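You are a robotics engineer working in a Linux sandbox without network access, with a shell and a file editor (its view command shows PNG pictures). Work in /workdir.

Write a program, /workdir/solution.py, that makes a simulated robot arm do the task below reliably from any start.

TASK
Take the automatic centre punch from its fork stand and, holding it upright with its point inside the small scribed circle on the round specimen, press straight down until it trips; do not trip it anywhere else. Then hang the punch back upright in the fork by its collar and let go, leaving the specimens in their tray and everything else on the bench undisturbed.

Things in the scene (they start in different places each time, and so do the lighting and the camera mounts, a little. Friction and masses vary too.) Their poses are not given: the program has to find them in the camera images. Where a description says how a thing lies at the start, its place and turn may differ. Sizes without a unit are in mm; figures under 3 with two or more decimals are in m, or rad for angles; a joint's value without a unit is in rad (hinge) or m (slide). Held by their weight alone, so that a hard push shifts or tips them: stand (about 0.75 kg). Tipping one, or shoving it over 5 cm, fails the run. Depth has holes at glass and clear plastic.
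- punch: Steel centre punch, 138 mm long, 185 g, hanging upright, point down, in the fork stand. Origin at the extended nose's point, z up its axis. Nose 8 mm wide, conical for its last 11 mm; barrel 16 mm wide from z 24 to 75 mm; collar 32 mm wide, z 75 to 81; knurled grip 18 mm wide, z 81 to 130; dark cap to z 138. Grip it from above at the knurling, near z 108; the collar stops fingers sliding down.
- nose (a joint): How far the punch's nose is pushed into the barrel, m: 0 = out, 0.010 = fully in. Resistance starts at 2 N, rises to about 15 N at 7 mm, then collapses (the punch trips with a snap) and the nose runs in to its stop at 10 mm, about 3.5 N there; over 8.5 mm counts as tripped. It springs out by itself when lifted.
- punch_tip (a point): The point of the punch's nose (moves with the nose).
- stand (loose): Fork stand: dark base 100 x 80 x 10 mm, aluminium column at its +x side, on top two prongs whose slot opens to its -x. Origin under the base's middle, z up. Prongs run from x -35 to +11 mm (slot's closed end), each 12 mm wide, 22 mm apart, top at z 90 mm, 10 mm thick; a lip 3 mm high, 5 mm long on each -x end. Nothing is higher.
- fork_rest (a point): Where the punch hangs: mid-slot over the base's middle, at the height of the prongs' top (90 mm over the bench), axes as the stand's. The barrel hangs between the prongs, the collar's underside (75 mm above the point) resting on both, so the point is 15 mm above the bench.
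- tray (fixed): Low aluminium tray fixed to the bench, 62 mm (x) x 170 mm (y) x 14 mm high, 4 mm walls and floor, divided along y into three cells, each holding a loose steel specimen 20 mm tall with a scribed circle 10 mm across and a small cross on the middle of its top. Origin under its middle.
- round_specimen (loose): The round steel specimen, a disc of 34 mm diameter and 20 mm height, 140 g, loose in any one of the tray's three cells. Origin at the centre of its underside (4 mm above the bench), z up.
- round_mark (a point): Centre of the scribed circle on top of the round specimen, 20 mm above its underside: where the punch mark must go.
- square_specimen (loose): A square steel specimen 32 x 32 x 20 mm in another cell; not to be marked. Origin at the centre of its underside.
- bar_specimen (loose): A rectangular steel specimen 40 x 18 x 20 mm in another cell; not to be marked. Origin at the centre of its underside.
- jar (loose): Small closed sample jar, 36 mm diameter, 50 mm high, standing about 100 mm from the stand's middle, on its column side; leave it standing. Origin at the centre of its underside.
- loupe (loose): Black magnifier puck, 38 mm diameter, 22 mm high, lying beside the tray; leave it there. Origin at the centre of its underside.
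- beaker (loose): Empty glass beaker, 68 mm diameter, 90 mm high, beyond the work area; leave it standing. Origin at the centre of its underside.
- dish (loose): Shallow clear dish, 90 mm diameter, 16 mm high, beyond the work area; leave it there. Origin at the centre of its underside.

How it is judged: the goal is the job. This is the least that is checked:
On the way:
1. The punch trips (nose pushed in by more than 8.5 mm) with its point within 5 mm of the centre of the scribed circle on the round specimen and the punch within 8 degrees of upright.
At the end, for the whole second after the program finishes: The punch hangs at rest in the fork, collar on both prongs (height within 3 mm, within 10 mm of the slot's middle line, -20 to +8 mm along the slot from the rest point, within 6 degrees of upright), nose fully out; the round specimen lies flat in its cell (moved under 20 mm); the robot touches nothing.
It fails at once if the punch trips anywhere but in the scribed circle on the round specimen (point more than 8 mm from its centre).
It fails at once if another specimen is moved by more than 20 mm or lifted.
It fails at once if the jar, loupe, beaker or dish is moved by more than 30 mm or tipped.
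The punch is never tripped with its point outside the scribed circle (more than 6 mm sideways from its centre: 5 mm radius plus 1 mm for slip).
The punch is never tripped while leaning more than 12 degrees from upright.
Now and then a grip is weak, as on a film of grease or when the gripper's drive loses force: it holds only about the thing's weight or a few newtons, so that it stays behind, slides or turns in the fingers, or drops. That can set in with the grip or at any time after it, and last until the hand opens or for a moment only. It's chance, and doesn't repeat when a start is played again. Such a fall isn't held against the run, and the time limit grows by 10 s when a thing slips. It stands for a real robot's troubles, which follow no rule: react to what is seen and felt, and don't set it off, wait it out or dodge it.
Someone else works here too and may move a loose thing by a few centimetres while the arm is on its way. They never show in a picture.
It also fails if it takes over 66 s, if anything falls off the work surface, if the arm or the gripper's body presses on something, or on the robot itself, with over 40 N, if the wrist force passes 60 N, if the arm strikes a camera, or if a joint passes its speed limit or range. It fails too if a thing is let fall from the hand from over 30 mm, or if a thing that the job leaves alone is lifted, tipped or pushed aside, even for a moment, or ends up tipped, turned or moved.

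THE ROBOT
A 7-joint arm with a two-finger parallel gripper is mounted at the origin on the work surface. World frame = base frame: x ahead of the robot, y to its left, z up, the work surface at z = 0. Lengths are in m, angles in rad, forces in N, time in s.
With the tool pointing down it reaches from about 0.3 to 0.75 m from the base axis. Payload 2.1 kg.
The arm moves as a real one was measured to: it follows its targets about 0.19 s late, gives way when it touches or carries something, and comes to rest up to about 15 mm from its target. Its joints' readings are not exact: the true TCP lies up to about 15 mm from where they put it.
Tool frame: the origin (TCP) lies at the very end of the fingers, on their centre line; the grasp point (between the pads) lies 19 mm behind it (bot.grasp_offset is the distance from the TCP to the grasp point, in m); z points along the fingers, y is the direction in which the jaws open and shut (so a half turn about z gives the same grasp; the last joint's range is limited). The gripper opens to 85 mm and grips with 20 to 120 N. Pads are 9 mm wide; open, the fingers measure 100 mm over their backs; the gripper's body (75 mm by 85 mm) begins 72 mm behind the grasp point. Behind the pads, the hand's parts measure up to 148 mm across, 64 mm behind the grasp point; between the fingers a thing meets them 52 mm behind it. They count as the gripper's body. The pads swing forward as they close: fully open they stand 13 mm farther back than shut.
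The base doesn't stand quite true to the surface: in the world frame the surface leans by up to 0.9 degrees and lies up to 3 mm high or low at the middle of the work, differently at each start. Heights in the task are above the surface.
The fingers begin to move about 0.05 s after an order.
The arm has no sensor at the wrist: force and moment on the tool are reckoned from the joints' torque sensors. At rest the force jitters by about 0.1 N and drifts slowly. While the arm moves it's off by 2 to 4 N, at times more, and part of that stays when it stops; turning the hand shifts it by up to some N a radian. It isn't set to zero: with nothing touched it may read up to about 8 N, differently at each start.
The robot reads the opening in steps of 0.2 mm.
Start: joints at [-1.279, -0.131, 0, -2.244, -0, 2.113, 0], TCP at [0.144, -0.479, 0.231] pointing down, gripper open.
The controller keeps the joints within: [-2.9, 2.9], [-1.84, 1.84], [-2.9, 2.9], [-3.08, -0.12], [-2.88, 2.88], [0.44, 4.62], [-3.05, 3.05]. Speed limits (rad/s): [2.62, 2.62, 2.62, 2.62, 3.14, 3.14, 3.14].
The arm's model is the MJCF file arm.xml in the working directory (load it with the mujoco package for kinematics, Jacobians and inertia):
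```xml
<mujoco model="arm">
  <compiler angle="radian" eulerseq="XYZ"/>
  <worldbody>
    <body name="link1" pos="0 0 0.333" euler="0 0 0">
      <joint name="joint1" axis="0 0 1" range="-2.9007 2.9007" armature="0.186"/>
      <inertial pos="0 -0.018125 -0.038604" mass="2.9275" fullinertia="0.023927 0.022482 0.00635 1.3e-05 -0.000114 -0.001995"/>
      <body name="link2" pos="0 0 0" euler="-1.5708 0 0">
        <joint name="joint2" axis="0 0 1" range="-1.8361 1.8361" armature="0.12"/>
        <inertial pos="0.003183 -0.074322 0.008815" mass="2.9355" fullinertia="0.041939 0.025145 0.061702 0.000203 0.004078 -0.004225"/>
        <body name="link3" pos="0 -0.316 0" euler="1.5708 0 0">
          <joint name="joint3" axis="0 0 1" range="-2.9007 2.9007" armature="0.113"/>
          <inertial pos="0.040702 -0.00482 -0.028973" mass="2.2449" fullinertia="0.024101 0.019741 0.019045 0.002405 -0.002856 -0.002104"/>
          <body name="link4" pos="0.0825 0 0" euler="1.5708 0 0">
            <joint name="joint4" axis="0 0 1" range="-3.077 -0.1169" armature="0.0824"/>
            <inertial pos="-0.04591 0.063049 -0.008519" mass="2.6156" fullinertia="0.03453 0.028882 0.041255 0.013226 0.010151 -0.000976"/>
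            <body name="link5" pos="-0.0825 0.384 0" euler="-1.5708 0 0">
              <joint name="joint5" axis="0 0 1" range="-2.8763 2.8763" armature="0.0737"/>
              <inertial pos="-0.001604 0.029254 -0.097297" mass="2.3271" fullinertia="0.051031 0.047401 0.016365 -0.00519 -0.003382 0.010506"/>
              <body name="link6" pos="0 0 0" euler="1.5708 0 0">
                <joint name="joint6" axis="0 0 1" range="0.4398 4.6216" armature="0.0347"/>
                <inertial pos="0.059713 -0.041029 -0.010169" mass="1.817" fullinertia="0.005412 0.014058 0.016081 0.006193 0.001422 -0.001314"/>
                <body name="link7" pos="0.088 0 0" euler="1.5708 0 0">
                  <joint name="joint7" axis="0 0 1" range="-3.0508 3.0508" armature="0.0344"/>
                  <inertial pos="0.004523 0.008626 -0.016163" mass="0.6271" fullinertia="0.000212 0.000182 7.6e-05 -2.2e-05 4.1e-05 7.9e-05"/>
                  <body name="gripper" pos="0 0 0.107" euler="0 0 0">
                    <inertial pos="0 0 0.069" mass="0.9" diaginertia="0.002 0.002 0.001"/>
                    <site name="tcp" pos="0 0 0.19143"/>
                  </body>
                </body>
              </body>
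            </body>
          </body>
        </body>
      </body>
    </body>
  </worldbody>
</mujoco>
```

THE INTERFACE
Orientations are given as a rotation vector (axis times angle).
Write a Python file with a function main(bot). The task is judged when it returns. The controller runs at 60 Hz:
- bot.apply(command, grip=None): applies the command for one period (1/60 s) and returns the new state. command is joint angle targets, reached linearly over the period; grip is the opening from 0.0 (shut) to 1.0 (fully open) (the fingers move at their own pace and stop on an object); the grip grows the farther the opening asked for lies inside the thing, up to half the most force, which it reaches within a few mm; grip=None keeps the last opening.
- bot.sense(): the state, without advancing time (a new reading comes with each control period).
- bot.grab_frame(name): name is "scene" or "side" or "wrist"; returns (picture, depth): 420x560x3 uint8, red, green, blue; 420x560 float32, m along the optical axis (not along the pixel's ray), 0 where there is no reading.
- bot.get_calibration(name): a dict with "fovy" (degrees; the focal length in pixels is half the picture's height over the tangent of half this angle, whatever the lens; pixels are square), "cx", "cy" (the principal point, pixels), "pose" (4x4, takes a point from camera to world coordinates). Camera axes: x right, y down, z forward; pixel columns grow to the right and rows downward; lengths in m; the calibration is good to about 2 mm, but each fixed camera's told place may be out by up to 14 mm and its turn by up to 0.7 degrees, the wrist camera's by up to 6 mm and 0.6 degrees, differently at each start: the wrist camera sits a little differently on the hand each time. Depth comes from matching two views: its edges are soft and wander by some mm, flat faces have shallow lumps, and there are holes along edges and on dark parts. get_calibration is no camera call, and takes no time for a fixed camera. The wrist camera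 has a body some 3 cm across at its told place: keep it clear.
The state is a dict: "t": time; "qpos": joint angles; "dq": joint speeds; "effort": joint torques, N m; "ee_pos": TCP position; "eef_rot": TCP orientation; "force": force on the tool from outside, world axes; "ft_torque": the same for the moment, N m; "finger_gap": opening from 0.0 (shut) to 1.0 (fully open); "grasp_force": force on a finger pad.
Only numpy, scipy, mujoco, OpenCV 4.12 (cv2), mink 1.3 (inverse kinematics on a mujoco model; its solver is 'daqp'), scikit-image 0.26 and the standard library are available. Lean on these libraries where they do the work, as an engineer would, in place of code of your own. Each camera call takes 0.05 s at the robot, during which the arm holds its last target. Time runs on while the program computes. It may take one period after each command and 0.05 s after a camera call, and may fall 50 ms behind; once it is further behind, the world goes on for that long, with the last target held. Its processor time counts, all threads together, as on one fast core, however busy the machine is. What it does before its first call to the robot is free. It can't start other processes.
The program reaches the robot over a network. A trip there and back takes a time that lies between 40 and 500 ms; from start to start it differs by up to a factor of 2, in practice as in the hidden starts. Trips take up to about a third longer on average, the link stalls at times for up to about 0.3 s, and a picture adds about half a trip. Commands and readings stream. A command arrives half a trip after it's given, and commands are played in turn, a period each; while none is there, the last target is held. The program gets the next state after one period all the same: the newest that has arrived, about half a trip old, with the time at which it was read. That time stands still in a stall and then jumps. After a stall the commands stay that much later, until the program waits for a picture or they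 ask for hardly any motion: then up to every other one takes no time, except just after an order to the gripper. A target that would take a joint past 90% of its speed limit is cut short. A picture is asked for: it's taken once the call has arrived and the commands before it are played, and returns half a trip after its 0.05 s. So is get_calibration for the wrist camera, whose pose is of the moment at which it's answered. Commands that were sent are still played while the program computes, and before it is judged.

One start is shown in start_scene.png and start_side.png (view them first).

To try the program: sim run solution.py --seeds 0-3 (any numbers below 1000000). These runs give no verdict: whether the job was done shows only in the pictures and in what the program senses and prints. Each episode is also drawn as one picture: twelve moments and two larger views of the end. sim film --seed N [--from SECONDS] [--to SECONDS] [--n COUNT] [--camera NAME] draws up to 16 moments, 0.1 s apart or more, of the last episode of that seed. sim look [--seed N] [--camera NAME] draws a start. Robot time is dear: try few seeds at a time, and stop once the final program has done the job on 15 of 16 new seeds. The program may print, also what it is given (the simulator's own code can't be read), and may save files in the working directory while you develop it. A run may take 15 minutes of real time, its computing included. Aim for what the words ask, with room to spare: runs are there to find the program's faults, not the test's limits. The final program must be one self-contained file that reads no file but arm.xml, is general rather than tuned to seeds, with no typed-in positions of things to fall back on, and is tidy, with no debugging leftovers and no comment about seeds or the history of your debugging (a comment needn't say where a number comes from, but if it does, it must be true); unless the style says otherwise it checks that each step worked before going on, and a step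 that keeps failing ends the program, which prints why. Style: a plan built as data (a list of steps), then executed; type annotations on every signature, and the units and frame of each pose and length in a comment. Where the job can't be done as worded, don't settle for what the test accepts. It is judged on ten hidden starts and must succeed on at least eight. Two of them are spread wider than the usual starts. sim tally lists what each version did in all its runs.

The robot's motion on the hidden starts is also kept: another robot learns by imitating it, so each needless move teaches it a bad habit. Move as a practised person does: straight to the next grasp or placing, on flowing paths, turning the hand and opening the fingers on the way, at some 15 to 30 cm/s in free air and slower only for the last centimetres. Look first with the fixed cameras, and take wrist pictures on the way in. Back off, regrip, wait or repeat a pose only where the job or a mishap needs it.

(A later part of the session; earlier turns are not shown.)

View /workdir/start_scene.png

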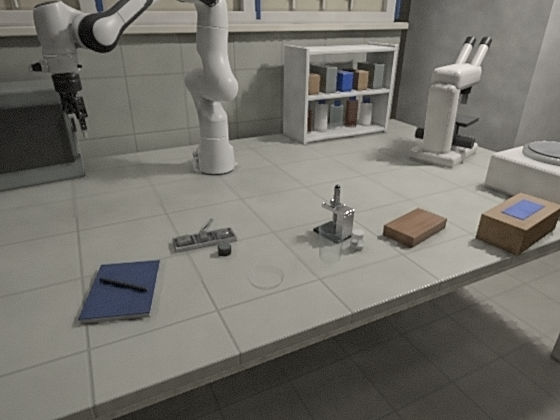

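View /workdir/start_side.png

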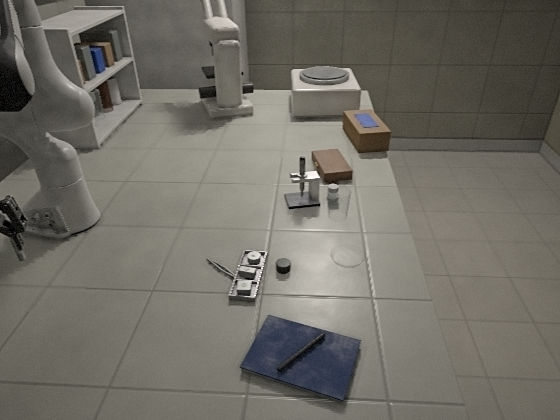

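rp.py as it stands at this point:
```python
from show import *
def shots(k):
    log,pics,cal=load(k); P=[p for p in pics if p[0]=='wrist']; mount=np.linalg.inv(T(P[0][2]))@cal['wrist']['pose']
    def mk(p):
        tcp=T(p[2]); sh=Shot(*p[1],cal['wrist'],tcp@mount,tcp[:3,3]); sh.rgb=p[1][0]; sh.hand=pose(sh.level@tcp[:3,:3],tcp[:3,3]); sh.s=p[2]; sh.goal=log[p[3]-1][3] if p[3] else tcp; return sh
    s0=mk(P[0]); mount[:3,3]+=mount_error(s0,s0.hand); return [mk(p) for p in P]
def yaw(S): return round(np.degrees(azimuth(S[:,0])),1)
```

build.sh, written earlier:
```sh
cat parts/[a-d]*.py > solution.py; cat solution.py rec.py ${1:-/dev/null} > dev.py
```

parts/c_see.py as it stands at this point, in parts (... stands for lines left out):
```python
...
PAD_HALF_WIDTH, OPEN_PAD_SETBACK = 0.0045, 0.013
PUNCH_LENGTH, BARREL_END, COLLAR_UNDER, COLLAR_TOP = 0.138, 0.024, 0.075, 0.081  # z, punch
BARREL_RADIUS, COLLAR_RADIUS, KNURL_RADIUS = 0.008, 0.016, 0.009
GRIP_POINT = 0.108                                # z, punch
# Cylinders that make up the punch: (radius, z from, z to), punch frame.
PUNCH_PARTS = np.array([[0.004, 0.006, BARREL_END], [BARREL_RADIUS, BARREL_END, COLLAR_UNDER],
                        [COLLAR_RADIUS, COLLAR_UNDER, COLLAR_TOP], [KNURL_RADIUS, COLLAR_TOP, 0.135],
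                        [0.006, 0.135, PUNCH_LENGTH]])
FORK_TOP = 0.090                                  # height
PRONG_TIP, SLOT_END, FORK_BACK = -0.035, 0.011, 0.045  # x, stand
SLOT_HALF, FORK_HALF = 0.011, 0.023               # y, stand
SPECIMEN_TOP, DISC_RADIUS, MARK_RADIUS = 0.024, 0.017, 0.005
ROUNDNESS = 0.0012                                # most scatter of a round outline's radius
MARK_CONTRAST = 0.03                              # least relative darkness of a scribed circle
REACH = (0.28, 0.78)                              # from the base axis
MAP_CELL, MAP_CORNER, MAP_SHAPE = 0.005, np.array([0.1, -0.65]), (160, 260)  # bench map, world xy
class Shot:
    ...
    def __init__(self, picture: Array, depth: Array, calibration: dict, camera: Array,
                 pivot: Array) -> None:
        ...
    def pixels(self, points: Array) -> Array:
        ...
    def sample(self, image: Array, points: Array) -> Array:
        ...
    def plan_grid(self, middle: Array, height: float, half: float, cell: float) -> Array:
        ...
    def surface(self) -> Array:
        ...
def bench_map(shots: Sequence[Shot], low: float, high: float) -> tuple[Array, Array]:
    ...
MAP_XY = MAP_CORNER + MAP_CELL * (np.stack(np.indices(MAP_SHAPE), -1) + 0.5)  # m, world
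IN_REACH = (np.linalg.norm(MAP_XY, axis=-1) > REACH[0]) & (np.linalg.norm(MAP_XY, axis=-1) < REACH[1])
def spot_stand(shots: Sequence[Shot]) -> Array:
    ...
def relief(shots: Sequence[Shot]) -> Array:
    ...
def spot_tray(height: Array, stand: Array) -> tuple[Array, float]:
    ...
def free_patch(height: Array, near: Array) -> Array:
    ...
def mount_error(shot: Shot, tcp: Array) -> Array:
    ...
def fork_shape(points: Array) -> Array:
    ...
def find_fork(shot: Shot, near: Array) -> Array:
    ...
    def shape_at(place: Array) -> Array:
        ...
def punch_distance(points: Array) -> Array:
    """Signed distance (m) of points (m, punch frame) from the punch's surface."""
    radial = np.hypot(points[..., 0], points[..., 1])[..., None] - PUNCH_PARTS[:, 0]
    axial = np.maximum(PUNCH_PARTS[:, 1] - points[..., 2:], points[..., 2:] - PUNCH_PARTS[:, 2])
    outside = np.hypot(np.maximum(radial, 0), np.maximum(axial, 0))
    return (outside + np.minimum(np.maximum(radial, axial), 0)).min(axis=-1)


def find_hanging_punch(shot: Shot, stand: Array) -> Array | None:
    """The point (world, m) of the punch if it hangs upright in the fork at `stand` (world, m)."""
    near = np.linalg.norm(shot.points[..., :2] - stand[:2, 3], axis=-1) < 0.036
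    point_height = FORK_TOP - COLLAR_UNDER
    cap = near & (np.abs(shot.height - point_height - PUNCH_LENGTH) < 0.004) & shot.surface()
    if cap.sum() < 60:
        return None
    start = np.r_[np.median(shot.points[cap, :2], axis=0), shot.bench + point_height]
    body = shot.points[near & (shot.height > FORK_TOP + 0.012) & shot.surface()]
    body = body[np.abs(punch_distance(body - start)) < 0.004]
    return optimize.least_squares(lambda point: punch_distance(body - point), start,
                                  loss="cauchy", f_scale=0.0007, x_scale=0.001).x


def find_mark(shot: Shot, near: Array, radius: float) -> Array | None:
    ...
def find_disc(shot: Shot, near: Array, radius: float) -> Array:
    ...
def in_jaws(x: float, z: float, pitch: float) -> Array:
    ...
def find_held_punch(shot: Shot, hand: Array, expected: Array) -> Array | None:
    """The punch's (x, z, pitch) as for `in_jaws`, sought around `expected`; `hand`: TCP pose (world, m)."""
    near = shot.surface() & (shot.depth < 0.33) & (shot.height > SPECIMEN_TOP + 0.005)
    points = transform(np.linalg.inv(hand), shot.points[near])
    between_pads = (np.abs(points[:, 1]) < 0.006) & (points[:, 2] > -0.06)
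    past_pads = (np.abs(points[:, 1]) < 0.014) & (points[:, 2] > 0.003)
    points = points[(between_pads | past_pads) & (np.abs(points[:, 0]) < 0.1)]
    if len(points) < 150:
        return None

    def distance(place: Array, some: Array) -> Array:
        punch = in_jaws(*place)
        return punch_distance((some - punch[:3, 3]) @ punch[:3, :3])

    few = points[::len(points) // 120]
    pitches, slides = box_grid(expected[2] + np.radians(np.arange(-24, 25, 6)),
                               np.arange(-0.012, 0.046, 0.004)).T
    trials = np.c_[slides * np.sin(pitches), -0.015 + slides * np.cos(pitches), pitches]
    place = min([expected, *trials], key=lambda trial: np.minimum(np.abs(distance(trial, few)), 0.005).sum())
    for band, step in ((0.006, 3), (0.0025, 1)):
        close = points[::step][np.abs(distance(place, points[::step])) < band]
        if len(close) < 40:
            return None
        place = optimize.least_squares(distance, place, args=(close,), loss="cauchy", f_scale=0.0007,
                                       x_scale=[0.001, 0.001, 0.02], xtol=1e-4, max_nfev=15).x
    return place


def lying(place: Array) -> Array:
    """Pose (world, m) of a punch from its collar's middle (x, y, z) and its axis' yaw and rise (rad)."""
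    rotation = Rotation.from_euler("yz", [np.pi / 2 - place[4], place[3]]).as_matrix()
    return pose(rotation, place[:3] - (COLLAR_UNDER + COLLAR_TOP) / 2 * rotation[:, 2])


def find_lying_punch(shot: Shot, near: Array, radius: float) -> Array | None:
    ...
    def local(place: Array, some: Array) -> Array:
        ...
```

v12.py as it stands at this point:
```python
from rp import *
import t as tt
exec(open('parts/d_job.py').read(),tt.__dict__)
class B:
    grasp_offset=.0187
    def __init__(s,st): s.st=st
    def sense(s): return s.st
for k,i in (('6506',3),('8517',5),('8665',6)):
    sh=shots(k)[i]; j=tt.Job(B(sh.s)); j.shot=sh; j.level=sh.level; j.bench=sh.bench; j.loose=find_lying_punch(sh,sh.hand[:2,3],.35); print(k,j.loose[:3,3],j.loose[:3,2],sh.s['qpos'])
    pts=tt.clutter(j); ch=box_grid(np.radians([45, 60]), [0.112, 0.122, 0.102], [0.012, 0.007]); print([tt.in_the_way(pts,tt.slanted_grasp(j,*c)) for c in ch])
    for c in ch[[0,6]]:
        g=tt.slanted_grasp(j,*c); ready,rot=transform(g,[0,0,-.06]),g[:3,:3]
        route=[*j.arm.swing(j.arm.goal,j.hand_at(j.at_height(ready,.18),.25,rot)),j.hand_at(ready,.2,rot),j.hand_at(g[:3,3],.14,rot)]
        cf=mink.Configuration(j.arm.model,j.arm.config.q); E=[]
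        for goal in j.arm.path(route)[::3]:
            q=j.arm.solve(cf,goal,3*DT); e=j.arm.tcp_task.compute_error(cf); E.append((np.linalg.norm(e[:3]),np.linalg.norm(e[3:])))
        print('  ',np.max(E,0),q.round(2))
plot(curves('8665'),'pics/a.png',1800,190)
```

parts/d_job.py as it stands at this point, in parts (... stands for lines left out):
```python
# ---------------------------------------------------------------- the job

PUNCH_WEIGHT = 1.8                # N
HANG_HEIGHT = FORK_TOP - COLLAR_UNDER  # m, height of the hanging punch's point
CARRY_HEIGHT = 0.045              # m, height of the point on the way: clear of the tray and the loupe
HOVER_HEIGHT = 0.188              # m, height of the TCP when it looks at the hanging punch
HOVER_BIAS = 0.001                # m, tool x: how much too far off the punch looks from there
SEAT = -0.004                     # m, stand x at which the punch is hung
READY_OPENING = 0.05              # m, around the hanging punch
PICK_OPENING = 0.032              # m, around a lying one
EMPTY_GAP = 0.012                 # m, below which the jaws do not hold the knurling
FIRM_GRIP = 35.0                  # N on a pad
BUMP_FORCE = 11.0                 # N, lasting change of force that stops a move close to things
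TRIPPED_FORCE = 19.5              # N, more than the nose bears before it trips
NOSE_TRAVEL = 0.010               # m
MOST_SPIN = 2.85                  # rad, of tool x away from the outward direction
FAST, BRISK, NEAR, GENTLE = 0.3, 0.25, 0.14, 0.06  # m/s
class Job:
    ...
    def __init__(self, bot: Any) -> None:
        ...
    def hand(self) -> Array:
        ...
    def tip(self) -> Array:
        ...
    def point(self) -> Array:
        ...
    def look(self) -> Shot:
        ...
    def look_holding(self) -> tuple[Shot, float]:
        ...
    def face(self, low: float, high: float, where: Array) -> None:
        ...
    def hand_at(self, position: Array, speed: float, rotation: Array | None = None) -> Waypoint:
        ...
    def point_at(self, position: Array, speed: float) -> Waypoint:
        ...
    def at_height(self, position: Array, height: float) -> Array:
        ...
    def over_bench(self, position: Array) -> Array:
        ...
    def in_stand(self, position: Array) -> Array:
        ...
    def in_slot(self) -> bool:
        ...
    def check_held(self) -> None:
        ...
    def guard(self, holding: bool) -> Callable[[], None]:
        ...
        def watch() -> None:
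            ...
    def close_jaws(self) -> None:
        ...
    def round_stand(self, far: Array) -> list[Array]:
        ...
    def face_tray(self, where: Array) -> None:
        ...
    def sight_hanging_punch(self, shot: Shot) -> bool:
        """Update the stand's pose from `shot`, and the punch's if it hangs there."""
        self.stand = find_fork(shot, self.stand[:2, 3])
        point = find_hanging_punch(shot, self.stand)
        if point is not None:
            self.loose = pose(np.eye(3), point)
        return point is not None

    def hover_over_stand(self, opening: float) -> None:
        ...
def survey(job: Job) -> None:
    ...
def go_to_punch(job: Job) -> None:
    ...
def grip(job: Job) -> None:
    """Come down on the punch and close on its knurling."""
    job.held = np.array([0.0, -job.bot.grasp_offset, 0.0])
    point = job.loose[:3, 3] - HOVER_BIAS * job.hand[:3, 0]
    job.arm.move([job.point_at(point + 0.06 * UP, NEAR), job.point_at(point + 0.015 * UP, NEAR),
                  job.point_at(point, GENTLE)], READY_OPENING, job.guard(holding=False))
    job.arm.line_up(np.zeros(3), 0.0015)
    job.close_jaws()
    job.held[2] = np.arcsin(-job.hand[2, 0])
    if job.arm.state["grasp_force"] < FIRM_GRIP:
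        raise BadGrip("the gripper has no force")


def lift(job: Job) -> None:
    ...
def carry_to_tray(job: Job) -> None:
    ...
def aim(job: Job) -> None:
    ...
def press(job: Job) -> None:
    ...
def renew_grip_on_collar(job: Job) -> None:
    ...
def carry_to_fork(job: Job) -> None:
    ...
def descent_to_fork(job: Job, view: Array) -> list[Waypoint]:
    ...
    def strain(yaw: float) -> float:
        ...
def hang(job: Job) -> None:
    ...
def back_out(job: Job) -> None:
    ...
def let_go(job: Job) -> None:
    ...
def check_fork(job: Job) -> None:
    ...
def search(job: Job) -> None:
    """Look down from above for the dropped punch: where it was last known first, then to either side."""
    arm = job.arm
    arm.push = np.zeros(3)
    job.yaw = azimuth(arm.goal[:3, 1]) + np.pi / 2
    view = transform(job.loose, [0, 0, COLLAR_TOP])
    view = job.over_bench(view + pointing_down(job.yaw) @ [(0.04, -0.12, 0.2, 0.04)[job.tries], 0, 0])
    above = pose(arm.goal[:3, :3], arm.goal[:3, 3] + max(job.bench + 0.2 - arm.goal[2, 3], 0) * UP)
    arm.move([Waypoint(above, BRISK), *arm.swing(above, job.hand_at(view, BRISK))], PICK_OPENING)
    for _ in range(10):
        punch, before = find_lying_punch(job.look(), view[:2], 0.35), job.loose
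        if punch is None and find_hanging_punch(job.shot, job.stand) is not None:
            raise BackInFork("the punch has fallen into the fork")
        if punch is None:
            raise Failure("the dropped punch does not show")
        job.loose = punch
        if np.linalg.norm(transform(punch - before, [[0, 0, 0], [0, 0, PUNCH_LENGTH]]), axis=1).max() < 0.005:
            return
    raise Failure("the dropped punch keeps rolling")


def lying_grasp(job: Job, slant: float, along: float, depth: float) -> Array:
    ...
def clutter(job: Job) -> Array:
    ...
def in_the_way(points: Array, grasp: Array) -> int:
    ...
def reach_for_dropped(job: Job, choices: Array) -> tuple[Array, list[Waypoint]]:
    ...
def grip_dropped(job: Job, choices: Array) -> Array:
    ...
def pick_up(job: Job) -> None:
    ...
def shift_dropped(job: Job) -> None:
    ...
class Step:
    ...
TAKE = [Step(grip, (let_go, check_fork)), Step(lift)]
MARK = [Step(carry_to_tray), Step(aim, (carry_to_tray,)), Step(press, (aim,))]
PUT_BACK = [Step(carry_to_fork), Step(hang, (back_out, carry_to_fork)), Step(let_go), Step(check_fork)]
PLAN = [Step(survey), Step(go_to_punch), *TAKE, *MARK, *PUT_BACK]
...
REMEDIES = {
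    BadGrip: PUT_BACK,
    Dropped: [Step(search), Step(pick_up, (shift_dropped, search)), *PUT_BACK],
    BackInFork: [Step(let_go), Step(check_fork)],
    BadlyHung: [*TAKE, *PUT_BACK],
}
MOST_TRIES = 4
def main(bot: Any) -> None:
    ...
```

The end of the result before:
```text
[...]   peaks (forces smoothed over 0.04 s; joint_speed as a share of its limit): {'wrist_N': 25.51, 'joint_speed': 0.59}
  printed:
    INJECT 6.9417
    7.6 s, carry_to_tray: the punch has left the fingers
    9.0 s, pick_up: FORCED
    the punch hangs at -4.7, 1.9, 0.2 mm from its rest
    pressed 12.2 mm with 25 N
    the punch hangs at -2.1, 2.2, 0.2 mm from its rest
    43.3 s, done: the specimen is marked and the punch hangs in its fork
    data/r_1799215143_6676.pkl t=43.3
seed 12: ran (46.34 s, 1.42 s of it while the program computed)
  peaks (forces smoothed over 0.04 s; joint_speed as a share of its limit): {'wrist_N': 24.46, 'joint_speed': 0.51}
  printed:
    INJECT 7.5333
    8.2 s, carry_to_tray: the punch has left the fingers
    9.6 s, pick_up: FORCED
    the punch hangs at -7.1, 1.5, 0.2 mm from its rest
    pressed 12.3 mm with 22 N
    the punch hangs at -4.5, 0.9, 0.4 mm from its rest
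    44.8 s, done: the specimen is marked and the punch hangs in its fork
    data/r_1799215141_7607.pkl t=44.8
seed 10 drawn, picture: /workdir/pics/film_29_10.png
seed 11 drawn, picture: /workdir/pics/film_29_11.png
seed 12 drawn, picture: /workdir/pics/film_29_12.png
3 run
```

```bash
cd /workdir; cat > v14.py <<'E'
from rp import *
rows=[]
for k in sys.argv[1:]:
    log,pics,cal=load(k); i=[n for n,p in enumerate(pics) if p[0]=='side'][-1]; r=[]
    for p in pics[i:i+3]:
        if p[0]=='wrist': r.append(cv2.resize(p[1][0][165:265,235:335,::-1],(560,560),interpolation=cv2.INTER_CUBIC)); continue
        sh=Shot(*p[1],cal[p[0]],cal[p[0]]['pose'],np.array([.5,0,0])); c=sh.pixels((p[2]['ee_pos']-[0,0,.07])[None])[0].astype(int)
        r.append(cv2.resize(p[1][0][c[1]-35:c[1]+35,c[0]-35:c[0]+35,::-1],None,fx=8,fy=8,interpolation=cv2.INTER_CUBIC))
    rows.append(np.hstack(r))
    for n,sh in enumerate(shots(k)):
        if .012<sh.s['finger_gap']*.085<.02 and sh.hand[2,2]<-.99: print(k,n,find_held_punch(sh,sh.hand,np.array([0,-.019,0]))*[1e3,1e3,57.3])
cv2.imwrite('pics/a.png',np.clip(np.vstack(rows)*1.4,0,255).astype(np.uint8))
E
python v14.py 8576 6676 7607
```

View /workdir/pics/a.png

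```text
8576 2 [ -0.9364 -17.7193  -0.1751]
8576 9 [  2.053  -13.2405 -44.8347]
8576 12 [  0.8616 -17.444    0.192 ]
8576 13 [  0.7784 -17.4281  -0.0609]
8576 14 [  0.8981 -17.4762   0.3041]
8576 15 [  1.0479 -17.6487   0.9114]
8576 16 [  0.8296 -17.4722  -0.0725]
6676 2 [ -1.8912 -17.6558  -0.6967]
6676 8 [  1.7824 -12.5653 -44.821 ]
6676 11 [ -0.0893 -22.8211  -6.0294]
6676 12 [  0.5541 -18.2394  -1.002 ]
6676 13 [  0.5152 -18.2324  -1.1109]
6676 14 [  0.5502 -18.392   -0.6882]
6676 15 [  0.4679 -18.2894  -0.6599]
7607 2 [ -1.2524 -17.9413   0.0103]
7607 8 [  1.9286 -13.2211 -44.8489]
7607 11 [ -0.1164 -16.6922  -0.1344]
7607 12 [ -0.1591 -16.7084   0.126 ]
7607 13 [ -0.1958 -16.6122  -0.079 ]
7607 14 [ -0.1201 -16.7873  -0.6169]
7607 15 [ -0.0556 -16.6563  -0.4391]
```

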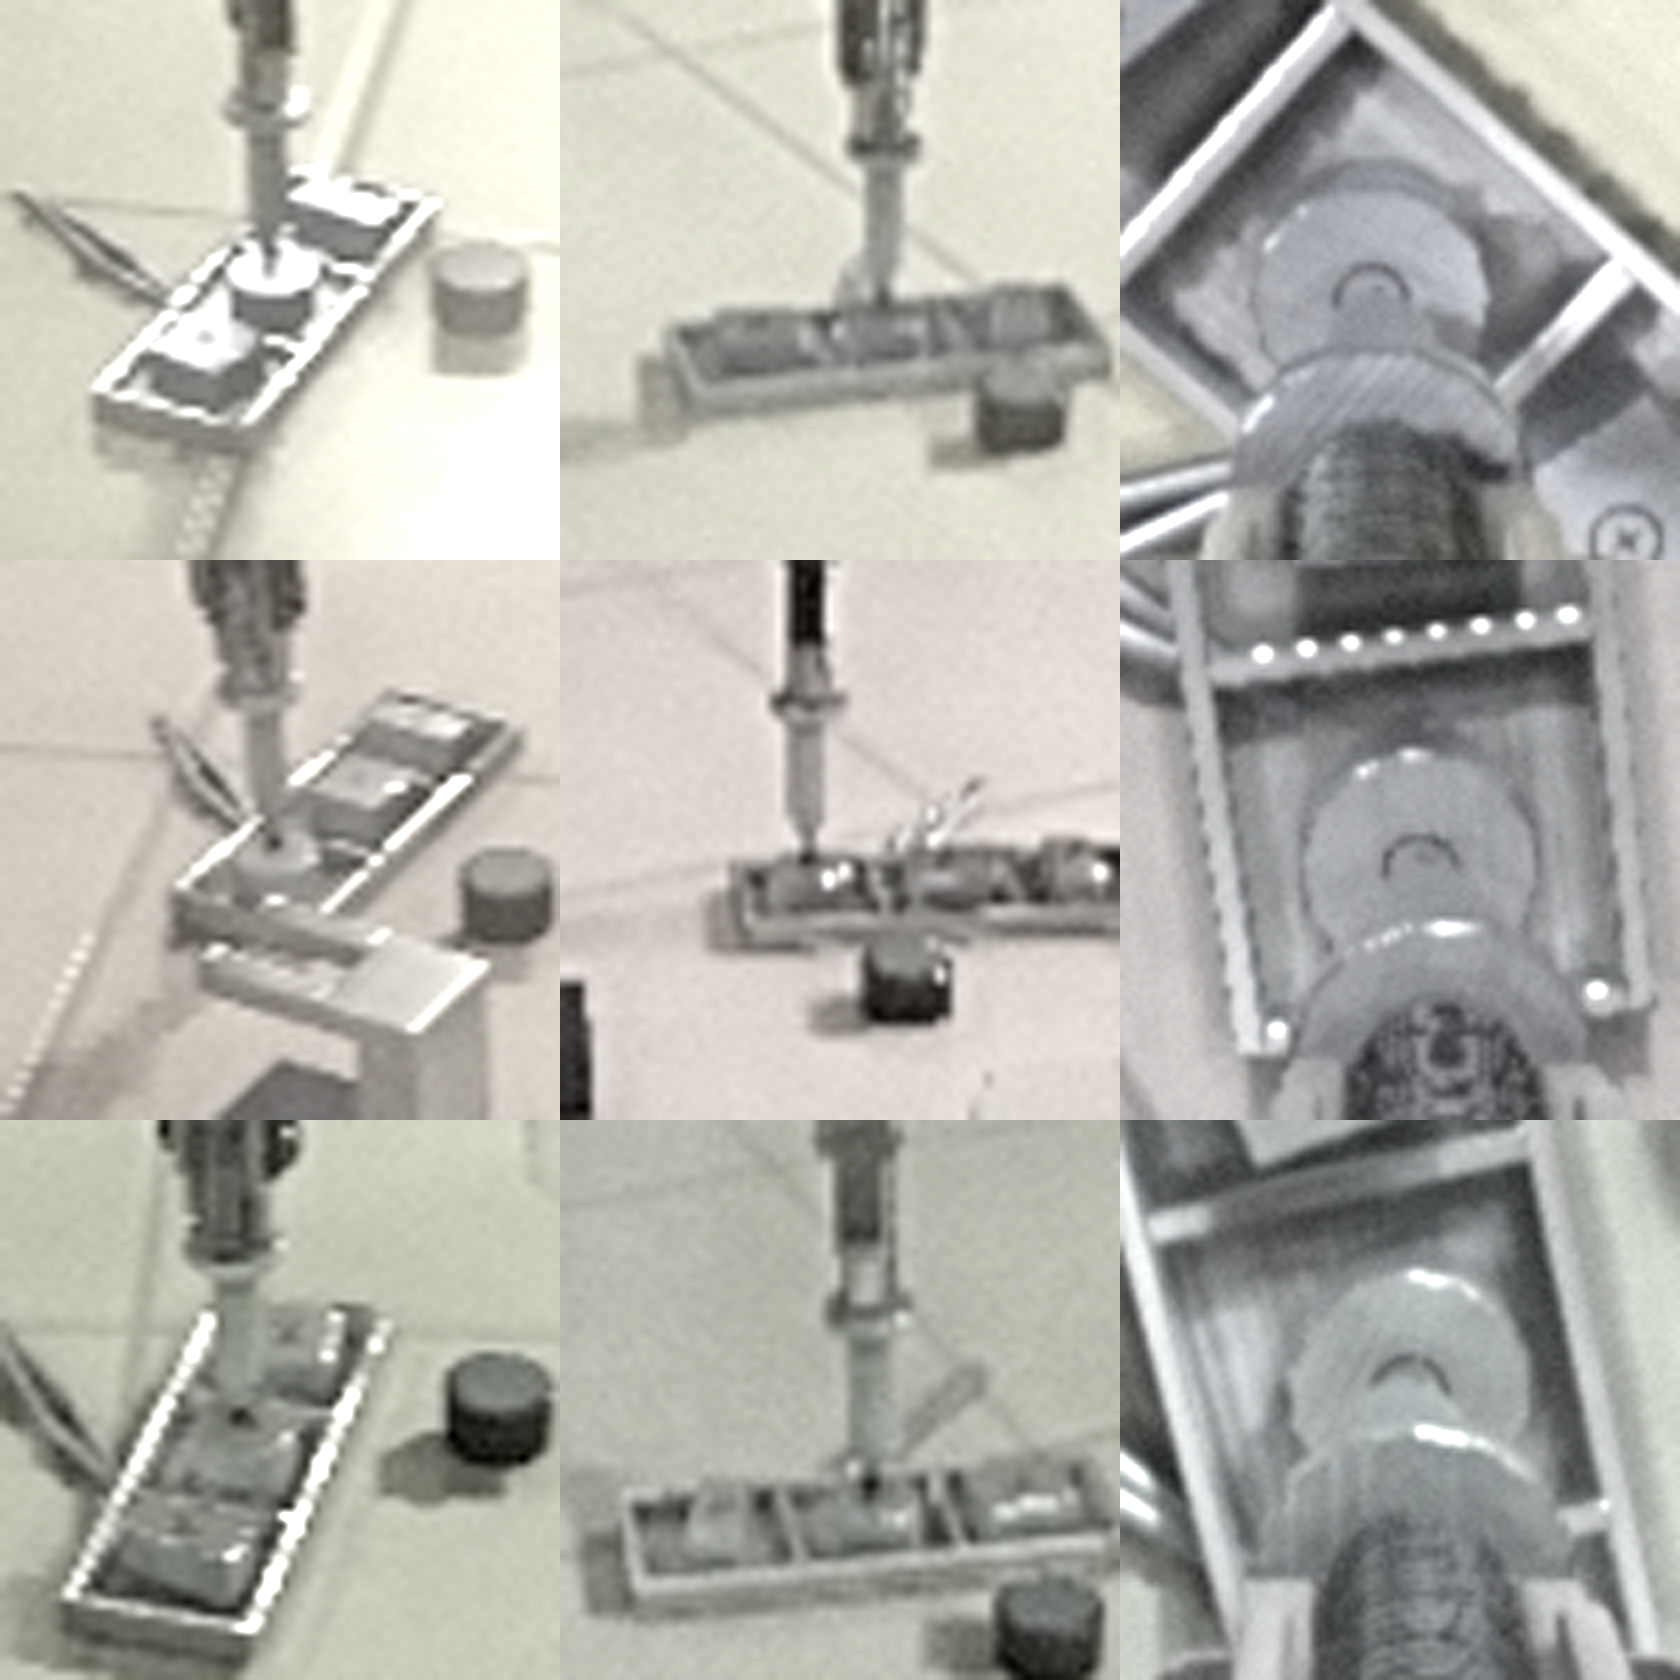

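```bash
cd /workdir; python - <<'E'
s=open('parts/c_see.py').read()
a=s.index("    few = points[::len"); b=s.index("def lying(")
s=s[:a]+'''    def support(place: Array, some: Array, width: float) -> float:
        return float(np.exp(-(distance(place, some) / width) ** 2).sum())

    def refine(place: Array) -> Array:
        for band, some in ((0.005, points[::4]), (0.002, points[::2])):
            close = some[np.abs(distance(place, some)) < band]
            if len(close) >= 30:
                place = optimize.least_squares(distance, place, args=(close,), loss="cauchy", f_scale=0.0007,
                                               x_scale=[0.001, 0.001, 0.02], xtol=1e-4, max_nfev=10).x
        return place

    pitches, slides = box_grid(expected[2] + np.radians(np.arange(-24, 25, 6)),
                               np.arange(-0.012, 0.046, 0.004)).T
    trials = np.c_[slides * np.sin(pitches), -0.015 + slides * np.cos(pitches), pitches]
    likeliest = max(trials, key=lambda trial: support(trial, points[::len(points) // 120], 0.0025))
    place = max(refine(expected), refine(likeliest), key=lambda fit: support(fit, points, 0.001))
    return place if support(place, points, 0.001) > 100 else None


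'''+s[b:]
open('parts/c_see.py','w').write(s)
E
cat > v15.py <<'E'
from rp import *
import pickle
for fn in sorted(glob.glob('data/r_*')):
    k=fn[7:-4]; log=load(k)[0]; Sh=shots(k); pics=[p for p in load(k)[1] if p[0]=='wrist']; out=[]
    for n,sh in enumerate(Sh):
        g=sh.s['finger_gap']*.085
        if .012<g<.02 and sh.hand[2,2]<-.99 and sh.hand[2,3]<.16:
            h=find_held_punch(sh,sh.hand,np.array([0,-.019,0])); out.append('(%.1f %.1f %.1f)'%tuple(h*[1e3,1e3,57.3]))
            if n and Sh[n-1].s['finger_gap']>.4 and Sh[n-1].hand[2,3]>.17:
                a=Sh[n-1]; S=find_fork(a,a.hand[:2,3]); p=find_hanging_punch(a,S)
                l=[l for l in log[pics[n-1][3]:] if l[2]['grasp_force']>5][0]; Tc=T(l[2]); Tc[:3,:3]=a.level@Tc[:3,:3]
                print(k[-4:],'hover',(transform(np.linalg.inv(a.hand),p)[:2]*1e3).round(1),'expected x at close %.1f'%(transform(np.linalg.inv(Tc),p+.108*UP)[0]*1e3),'measured %.1f'%(h[0]*1e3),'level',np.degrees(a.hand[:3,:3].T@Rotation.from_matrix(a.level).as_rotvec())[:2].round(1),'dq',((l[2]['qpos']-a.s['qpos'])[[0,4]]*1e3).round(0),'yaw',yaw(a.hand))
    print('      ',*out)
E
OMP_NUM_THREADS=1 python v15.py
```

```text
       (-0.8 -17.4 -0.3) (-1.0 -17.3 -0.2)
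       (-1.2 -17.0 -0.9) (-1.3 -17.1 -0.7) (-1.3 -17.1 -0.2) (-1.2 -17.1 -0.2) (-1.1 -17.2 -0.3) (-1.4 -17.1 -0.9) (-1.2 -17.1 -0.5)
       (-1.3 -17.4 -1.2) (-1.2 -17.4 -0.6) (-1.2 -17.4 -1.1) (-1.2 -17.4 -0.6) (-1.4 -17.5 -0.9) (-1.3 -17.4 -0.5) (-1.3 -17.3 -1.2)
8678 hover [-10.4  22.2] expected x at close 0.3 measured -2.1 level [-1.8 -0.2] dq [ 37. -19.] yaw -104.1
       (-2.1 -16.9 -1.1) (-2.2 -16.9 -1.4) (-2.2 -16.9 -0.9) (-2.2 -16.8 -1.5)
8716 hover [-27.5  17. ] expected x at close -0.3 measured -3.2 level [-1.2  0.5] dq [56. -4.] yaw -104.1
       (-3.2 -18.1 -0.4) (-3.3 -18.0 -0.6) (-3.3 -18.1 -0.5) (-3.3 -18.1 -0.5)
7702 hover [8.3 2.4] expected x at close 0.0 measured -1.4 level [-0.6 -0.2] dq [-7. -9.] yaw -128.1
       (-1.4 -17.7 -0.8) (-1.5 -17.7 -0.4) (-1.4 -17.7 -0.5) (-1.4 -17.7 -0.8) (-1.4 -17.8 -0.1)
9727 hover [-10.1  -1.5] expected x at close 0.4 measured -1.1 level [-0.5 -0.8] dq [ 35. -24.] yaw -80.1
       (-1.1 -16.8 -0.5) (-1.0 -16.7 -0.3) (-1.2 -16.7 -1.0) (-1.1 -16.8 -0.5) (-1.2 -16.8 -1.0) (-1.2 -16.7 -0.8)
8665 hover [ 1.8 31.7] expected x at close -0.0 measured -1.4 level [-0.1 -1.2] dq [  0. -29.] yaw -104.3
       (-1.4 -17.7 0.1)
6506 hover [-9.7  7.8] expected x at close 0.2 measured -2.0 level [-1.8 -0.3] dq [ 24. -15.] yaw -92.1
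       (-2.0 -17.8 -1.0)
1762 hover [-8.2 20.9] expected x at close -1.0 measured -1.0 level [-0.7 -1.4] dq [  9. -25.] yaw -92.1
       (-1.0 -17.6 -1.0) (-0.6 -17.9 -0.4) (-0.8 -17.8 -0.6) (-0.6 -23.9 -0.2)
8517 hover [-3.7  0.9] expected x at close -0.1 measured -0.3 level [-0.8 -0.5] dq [ 15. -17.] yaw -92.1
       (-0.3 -17.6 -0.2) (-0.4 -17.7 0.1) (-0.4 -17.6 -0.3)
6506 hover [-9.9  8.1] expected x at close -0.5 measured -3.1 level [-1.8 -0.3] dq [ 24. -16.] yaw -92.1
       (-3.1 -17.6 -1.2)
8665 hover [-15.7   6. ] expected x at close 0.1 measured -1.1 level [-0.1 -1.2] dq [25. -5.] yaw -104.0
       (-1.1 -16.9 -0.7)
8517 hover [-3.9  1. ] expected x at close -0.4 measured -0.9 level [-0.8 -0.5] dq [ 15. -18.] yaw -92.1
       (-0.9 -17.6 -0.2) (-1.0 -17.7 0.1) (-1.2 -17.5 0.1)
6506 hover [-9.8  8.2] expected x at close 0.4 measured -2.2 level [-1.8 -0.3] dq [ 25. -16.] yaw -92.1
6506 hover [-7.7  4.3] expected x at close 0.7 measured -1.5 level [-1.8 -0.2] dq [ 23. -21.] yaw -92.1
       (-2.2 -17.9 -0.7) (-1.5 -16.8 -1.6) (-1.3 -16.9 -1.1) (-1.4 -16.9 -0.9) (-5.3 -23.2 -0.0)
8665 hover [ 1.4 30.8] expected x at close 0.7 measured -1.3 level [-0.1 -1.2] dq [  2. -29.] yaw -104.4
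8665 hover [-4.6  3.4] expected x at close 0.3 measured 0.2 level [-0.1 -1.2] dq [ 17. -28.] yaw -104.0
       (-1.3 -17.6 -0.1) (0.2 -17.9 -0.3) (0.3 -17.9 -0.1) (0.5 -17.9 -0.2) (0.4 -17.9 0.2)
8517 hover [-3.7  1. ] expected x at close 0.6 measured -0.2 level [-0.8 -0.5] dq [ 17. -18.] yaw -92.1
       (-0.2 -17.5 -0.3) (-0.2 -17.6 -0.2) (-0.1 -17.5 0.1)
7607 hover [-15.2   7. ] expected x at close 0.5 measured -1.3 level [-1.8  0.1] dq [ 41. -34.] yaw -116.2
7607 hover [-9.3  5.4] expected x at close 0.9 measured -0.1 level [-1.8  0.2] dq [ 21. -14.] yaw -116.1
       (-1.3 -18.0 0.1) (-0.1 -16.7 -0.1) (-0.2 -16.7 0.1) (-0.2 -16.6 -0.1) (-0.1 -16.8 -0.6) (-0.0 -16.7 -0.4)
6676 hover [-18.7  19.5] expected x at close 0.5 measured -1.9 level [-2.2 -0.7] dq [ 65. -37.] yaw -116.2
6676 hover [-4.2  2.9] expected x at close 1.0 measured 0.5 level [-2.2 -0.6] dq [ 24. -38.] yaw -116.0
       (-1.9 -17.7 -0.7) (0.5 -18.2 -0.9) (0.6 -18.2 -0.9) (0.5 -18.2 -1.1) (0.5 -18.4 -0.7) (0.5 -18.3 -0.7)
8576 hover [15.2  2.8] expected x at close 0.8 measured -0.9 level [-0.2 -0.8] dq [-14. -18.] yaw -116.1
8576 hover [-10.   -5.8] expected x at close 0.9 measured 0.9 level [-0.6 -0.2] dq [-2. 14.] yaw -158.1
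       (-0.9 -17.7 -0.1) (0.9 -17.5 0.2) (0.8 -17.4 -0.0) (0.9 -17.5 0.4) (1.1 -17.6 0.9) (0.8 -17.5 -0.1)
```

```bash
cd /workdir; python - <<'E'
def sub(s,a,b):
    assert a in s,a
    return s.replace(a,b)
s=open('parts/c_see.py').read()
s=sub(s,'''def find_hanging_punch(shot: Shot, stand: Array) -> Array | None:
    """The point (world, m) of the punch if it hangs upright in the fork at `stand` (world, m)."""
    near = np.linalg.norm(shot.points[..., :2] - stand[:2, 3], axis=-1) < 0.036
    point_height = FORK_TOP - COLLAR_UNDER
    cap = near & (np.abs(shot.height - point_height - PUNCH_LENGTH) < 0.004) & shot.surface()
''','''def find_hanging_punch(shot: Shot, around: Array, radius: float = 0.036) -> Array | None:
    """The point (world, m) of the punch if it hangs upright within `radius` (m) of `around` (world, m)."""
    near = shot.surface() & (np.linalg.norm(shot.points[..., :2] - around[:2], axis=-1) < radius)
    cap = near & (np.abs(shot.height - HANG_HEIGHT - PUNCH_LENGTH) < 0.004)
''')
s=sub(s,"shot.bench + point_height]","shot.bench + HANG_HEIGHT]")
s=sub(s,"(shot.height > FORK_TOP + 0.012) & shot.surface()]","(shot.height > FORK_TOP + 0.012)]")
s=sub(s,"PRONG_TIP, SLOT_END","HANG_HEIGHT = FORK_TOP - COLLAR_UNDER             # height of the hanging punch's point\nPRONG_TIP, SLOT_END")
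open('parts/c_see.py','w').write(s)
s=open('parts/d_job.py').read()
s=sub(s,"HANG_HEIGHT = FORK_TOP - COLLAR_UNDER  # m, height of the hanging punch's point\n","")
s=sub(s,"HOVER_BIAS = 0.001                # m, tool x: how much too far off the punch looks from there\n","")
s=sub(s," - HOVER_BIAS * job.hand[:3, 0]","")
s=sub(s,"find_hanging_punch(shot, self.stand)","find_hanging_punch(shot, self.stand[:3, 3])")
s=sub(s,"find_hanging_punch(job.shot, job.stand)","find_hanging_punch(job.shot, job.stand[:3, 3])")
s=sub(s,'''    job.arm.line_up(np.zeros(3), 0.0015)
    job.close_jaws()
    job.held[2]''','''    point = find_hanging_punch(job.look(), point, 0.018)
    if point is None:
        raise Failure("the punch is not between the fingers")
    job.loose = pose(np.eye(3), point)
    job.arm.move([job.point_at(point, GENTLE)], 0.028)  # the narrow pads must meet the knurling's middle
    job.arm.line_up(np.zeros(3), 0.001)
    job.close_jaws()
    job.held[2]''')
open('parts/d_job.py','w').write(s)
E
cat > v16.py <<'E'
from rp import *
for fn in sorted(glob.glob('data/r_*')):
    log=load(fn[7:-4])[0]; P=np.array([l[5][2] for l in log]); F=np.array([l[2]['force'][2] for l in log]); 
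    if P.min()>-12: continue
    i=np.argmax(P<1.7-0*P) ; i=np.argmax(P<-1)-16; f=F[i:i+130]-F[i]; j=np.argmax(f>19.5); print(fn[-8:-4],'pre-trip peak %.1f'%f[:j-1].max(),'dip %.1f'%(np.maximum.accumulate(f[:j])-f[:j]).max(),'max push %.1f'%(1.8-P.min()))
E
python v16.py; sh build.sh; sim run dev.py --seeds 20-25
```

```text
9208 pre-trip peak 16.8 dip 7.6 max push 22.0
8987 pre-trip peak 15.1 dip 5.9 max push 22.0
8678 pre-trip peak 15.4 dip 6.7 max push 24.6
8716 pre-trip peak 15.4 dip 7.7 max push 22.7
7702 pre-trip peak 16.2 dip 8.3 max push 23.1
9727 pre-trip peak 16.0 dip 6.8 max push 22.7
1762 pre-trip peak 16.2 dip 9.8 max push 25.7
8517 pre-trip peak 16.5 dip 7.5 max push 23.1
8517 pre-trip peak 16.4 dip 5.1 max push 23.1
6506 pre-trip peak 18.2 dip 7.9 max push 25.5
8665 pre-trip peak 15.6 dip 8.2 max push 24.2
8517 pre-trip peak 16.4 dip 5.0 max push 22.7
7607 pre-trip peak 15.6 dip 7.0 max push 22.4
6676 pre-trip peak 16.8 dip 8.4 max push 22.7
8576 pre-trip peak 17.1 dip 9.0 max push 22.3
seed 20: ran (22.15 s, 0.47 s of it while the program computed)
  peaks (forces smoothed over 0.04 s; joint_speed as a share of its limit): {'wrist_N': 25.54, 'joint_speed': 0.39}
  printed:
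    pressed 11.9 mm with 24 N
    the punch hangs at -3.1, -1.4, 0.7 mm from its rest
    20.7 s, done: the specimen is marked and the punch hangs in its fork
    data/r_1799215282_8174.pkl t=20.7
seed 21: ran (18.87 s, 0.44 s of it while the program computed)
  peaks (forces smoothed over 0.04 s; joint_speed as a share of its limit): {'wrist_N': 23.76, 'joint_speed': 0.37}
  printed:
    pressed 13.3 mm with 21 N
    the punch hangs at -2.8, 2.3, -0.5 mm from its rest
    17.5 s, done: the specimen is marked and the punch hangs in its fork
    data/r_1799215278_8347.pkl t=17.5
seed 22: ran (20.23 s, 0.43 s of it while the program computed)
  peaks (forces smoothed over 0.04 s; joint_speed as a share of its limit): {'wrist_N': 24.84, 'joint_speed': 0.32}
  printed:
    pressed 12.6 mm with 22 N
    the punch hangs at -3.0, 2.2, 0.0 mm from its rest
    18.8 s, done: the specimen is marked and the punch hangs in its fork
    data/r_1799215280_8848.pkl t=18.8
seed 23: ran (18.63 s, 0.5 s of it while the program computed)
  peaks (forces smoothed over 0.04 s; joint_speed as a share of its limit): {'wrist_N': 24.73, 'joint_speed': 0.33}
  printed:
    pressed 12.7 mm with 23 N
    the punch hangs at -3.9, 2.1, -0.4 mm from its rest
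    17.2 s, done: the specimen is marked and the punch hangs in its fork
    data/r_1799215279_7555.pkl t=17.2
seed 24: ran (19.04 s, 0.51 s of it while the program computed)
  peaks (forces smoothed over 0.04 s; joint_speed as a share of its limit): {'wrist_N': 25.08, 'joint_speed': 0.33}
  printed:
    pressed 12.4 mm with 24 N
    the punch hangs at -3.2, -0.7, 0.0 mm from its rest
    17.7 s, done: the specimen is marked and the punch hangs in its fork
    data/r_1799215301_8526.pkl t=17.7
seed 25: ran (18.73 s, 0.55 s of it while the program computed)
  peaks (forces smoothed over 0.04 s; joint_speed as a share of its limit): {'wrist_N': 24.67, 'joint_speed': 0.35}
  printed:
    pressed 12.3 mm with 25 N
    the punch hangs at -4.0, 0.8, -0.2 mm from its rest
    17.3 s, done: the specimen is marked and the punch hangs in its fork
    data/r_1799215302_8769.pkl t=17.3
seed 20 drawn, picture: /workdir/pics/film_35_20.png
seed 21 drawn, picture: /workdir/pics/film_35_21.png
seed 22 drawn, picture: /workdir/pics/film_35_22.png
seed 23 drawn, picture: /workdir/pics/film_35_23.png
seed 24 drawn, picture: /workdir/pics/film_35_24.png
seed 25 drawn, picture: /workdir/pics/film_35_25.png
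6 run
```

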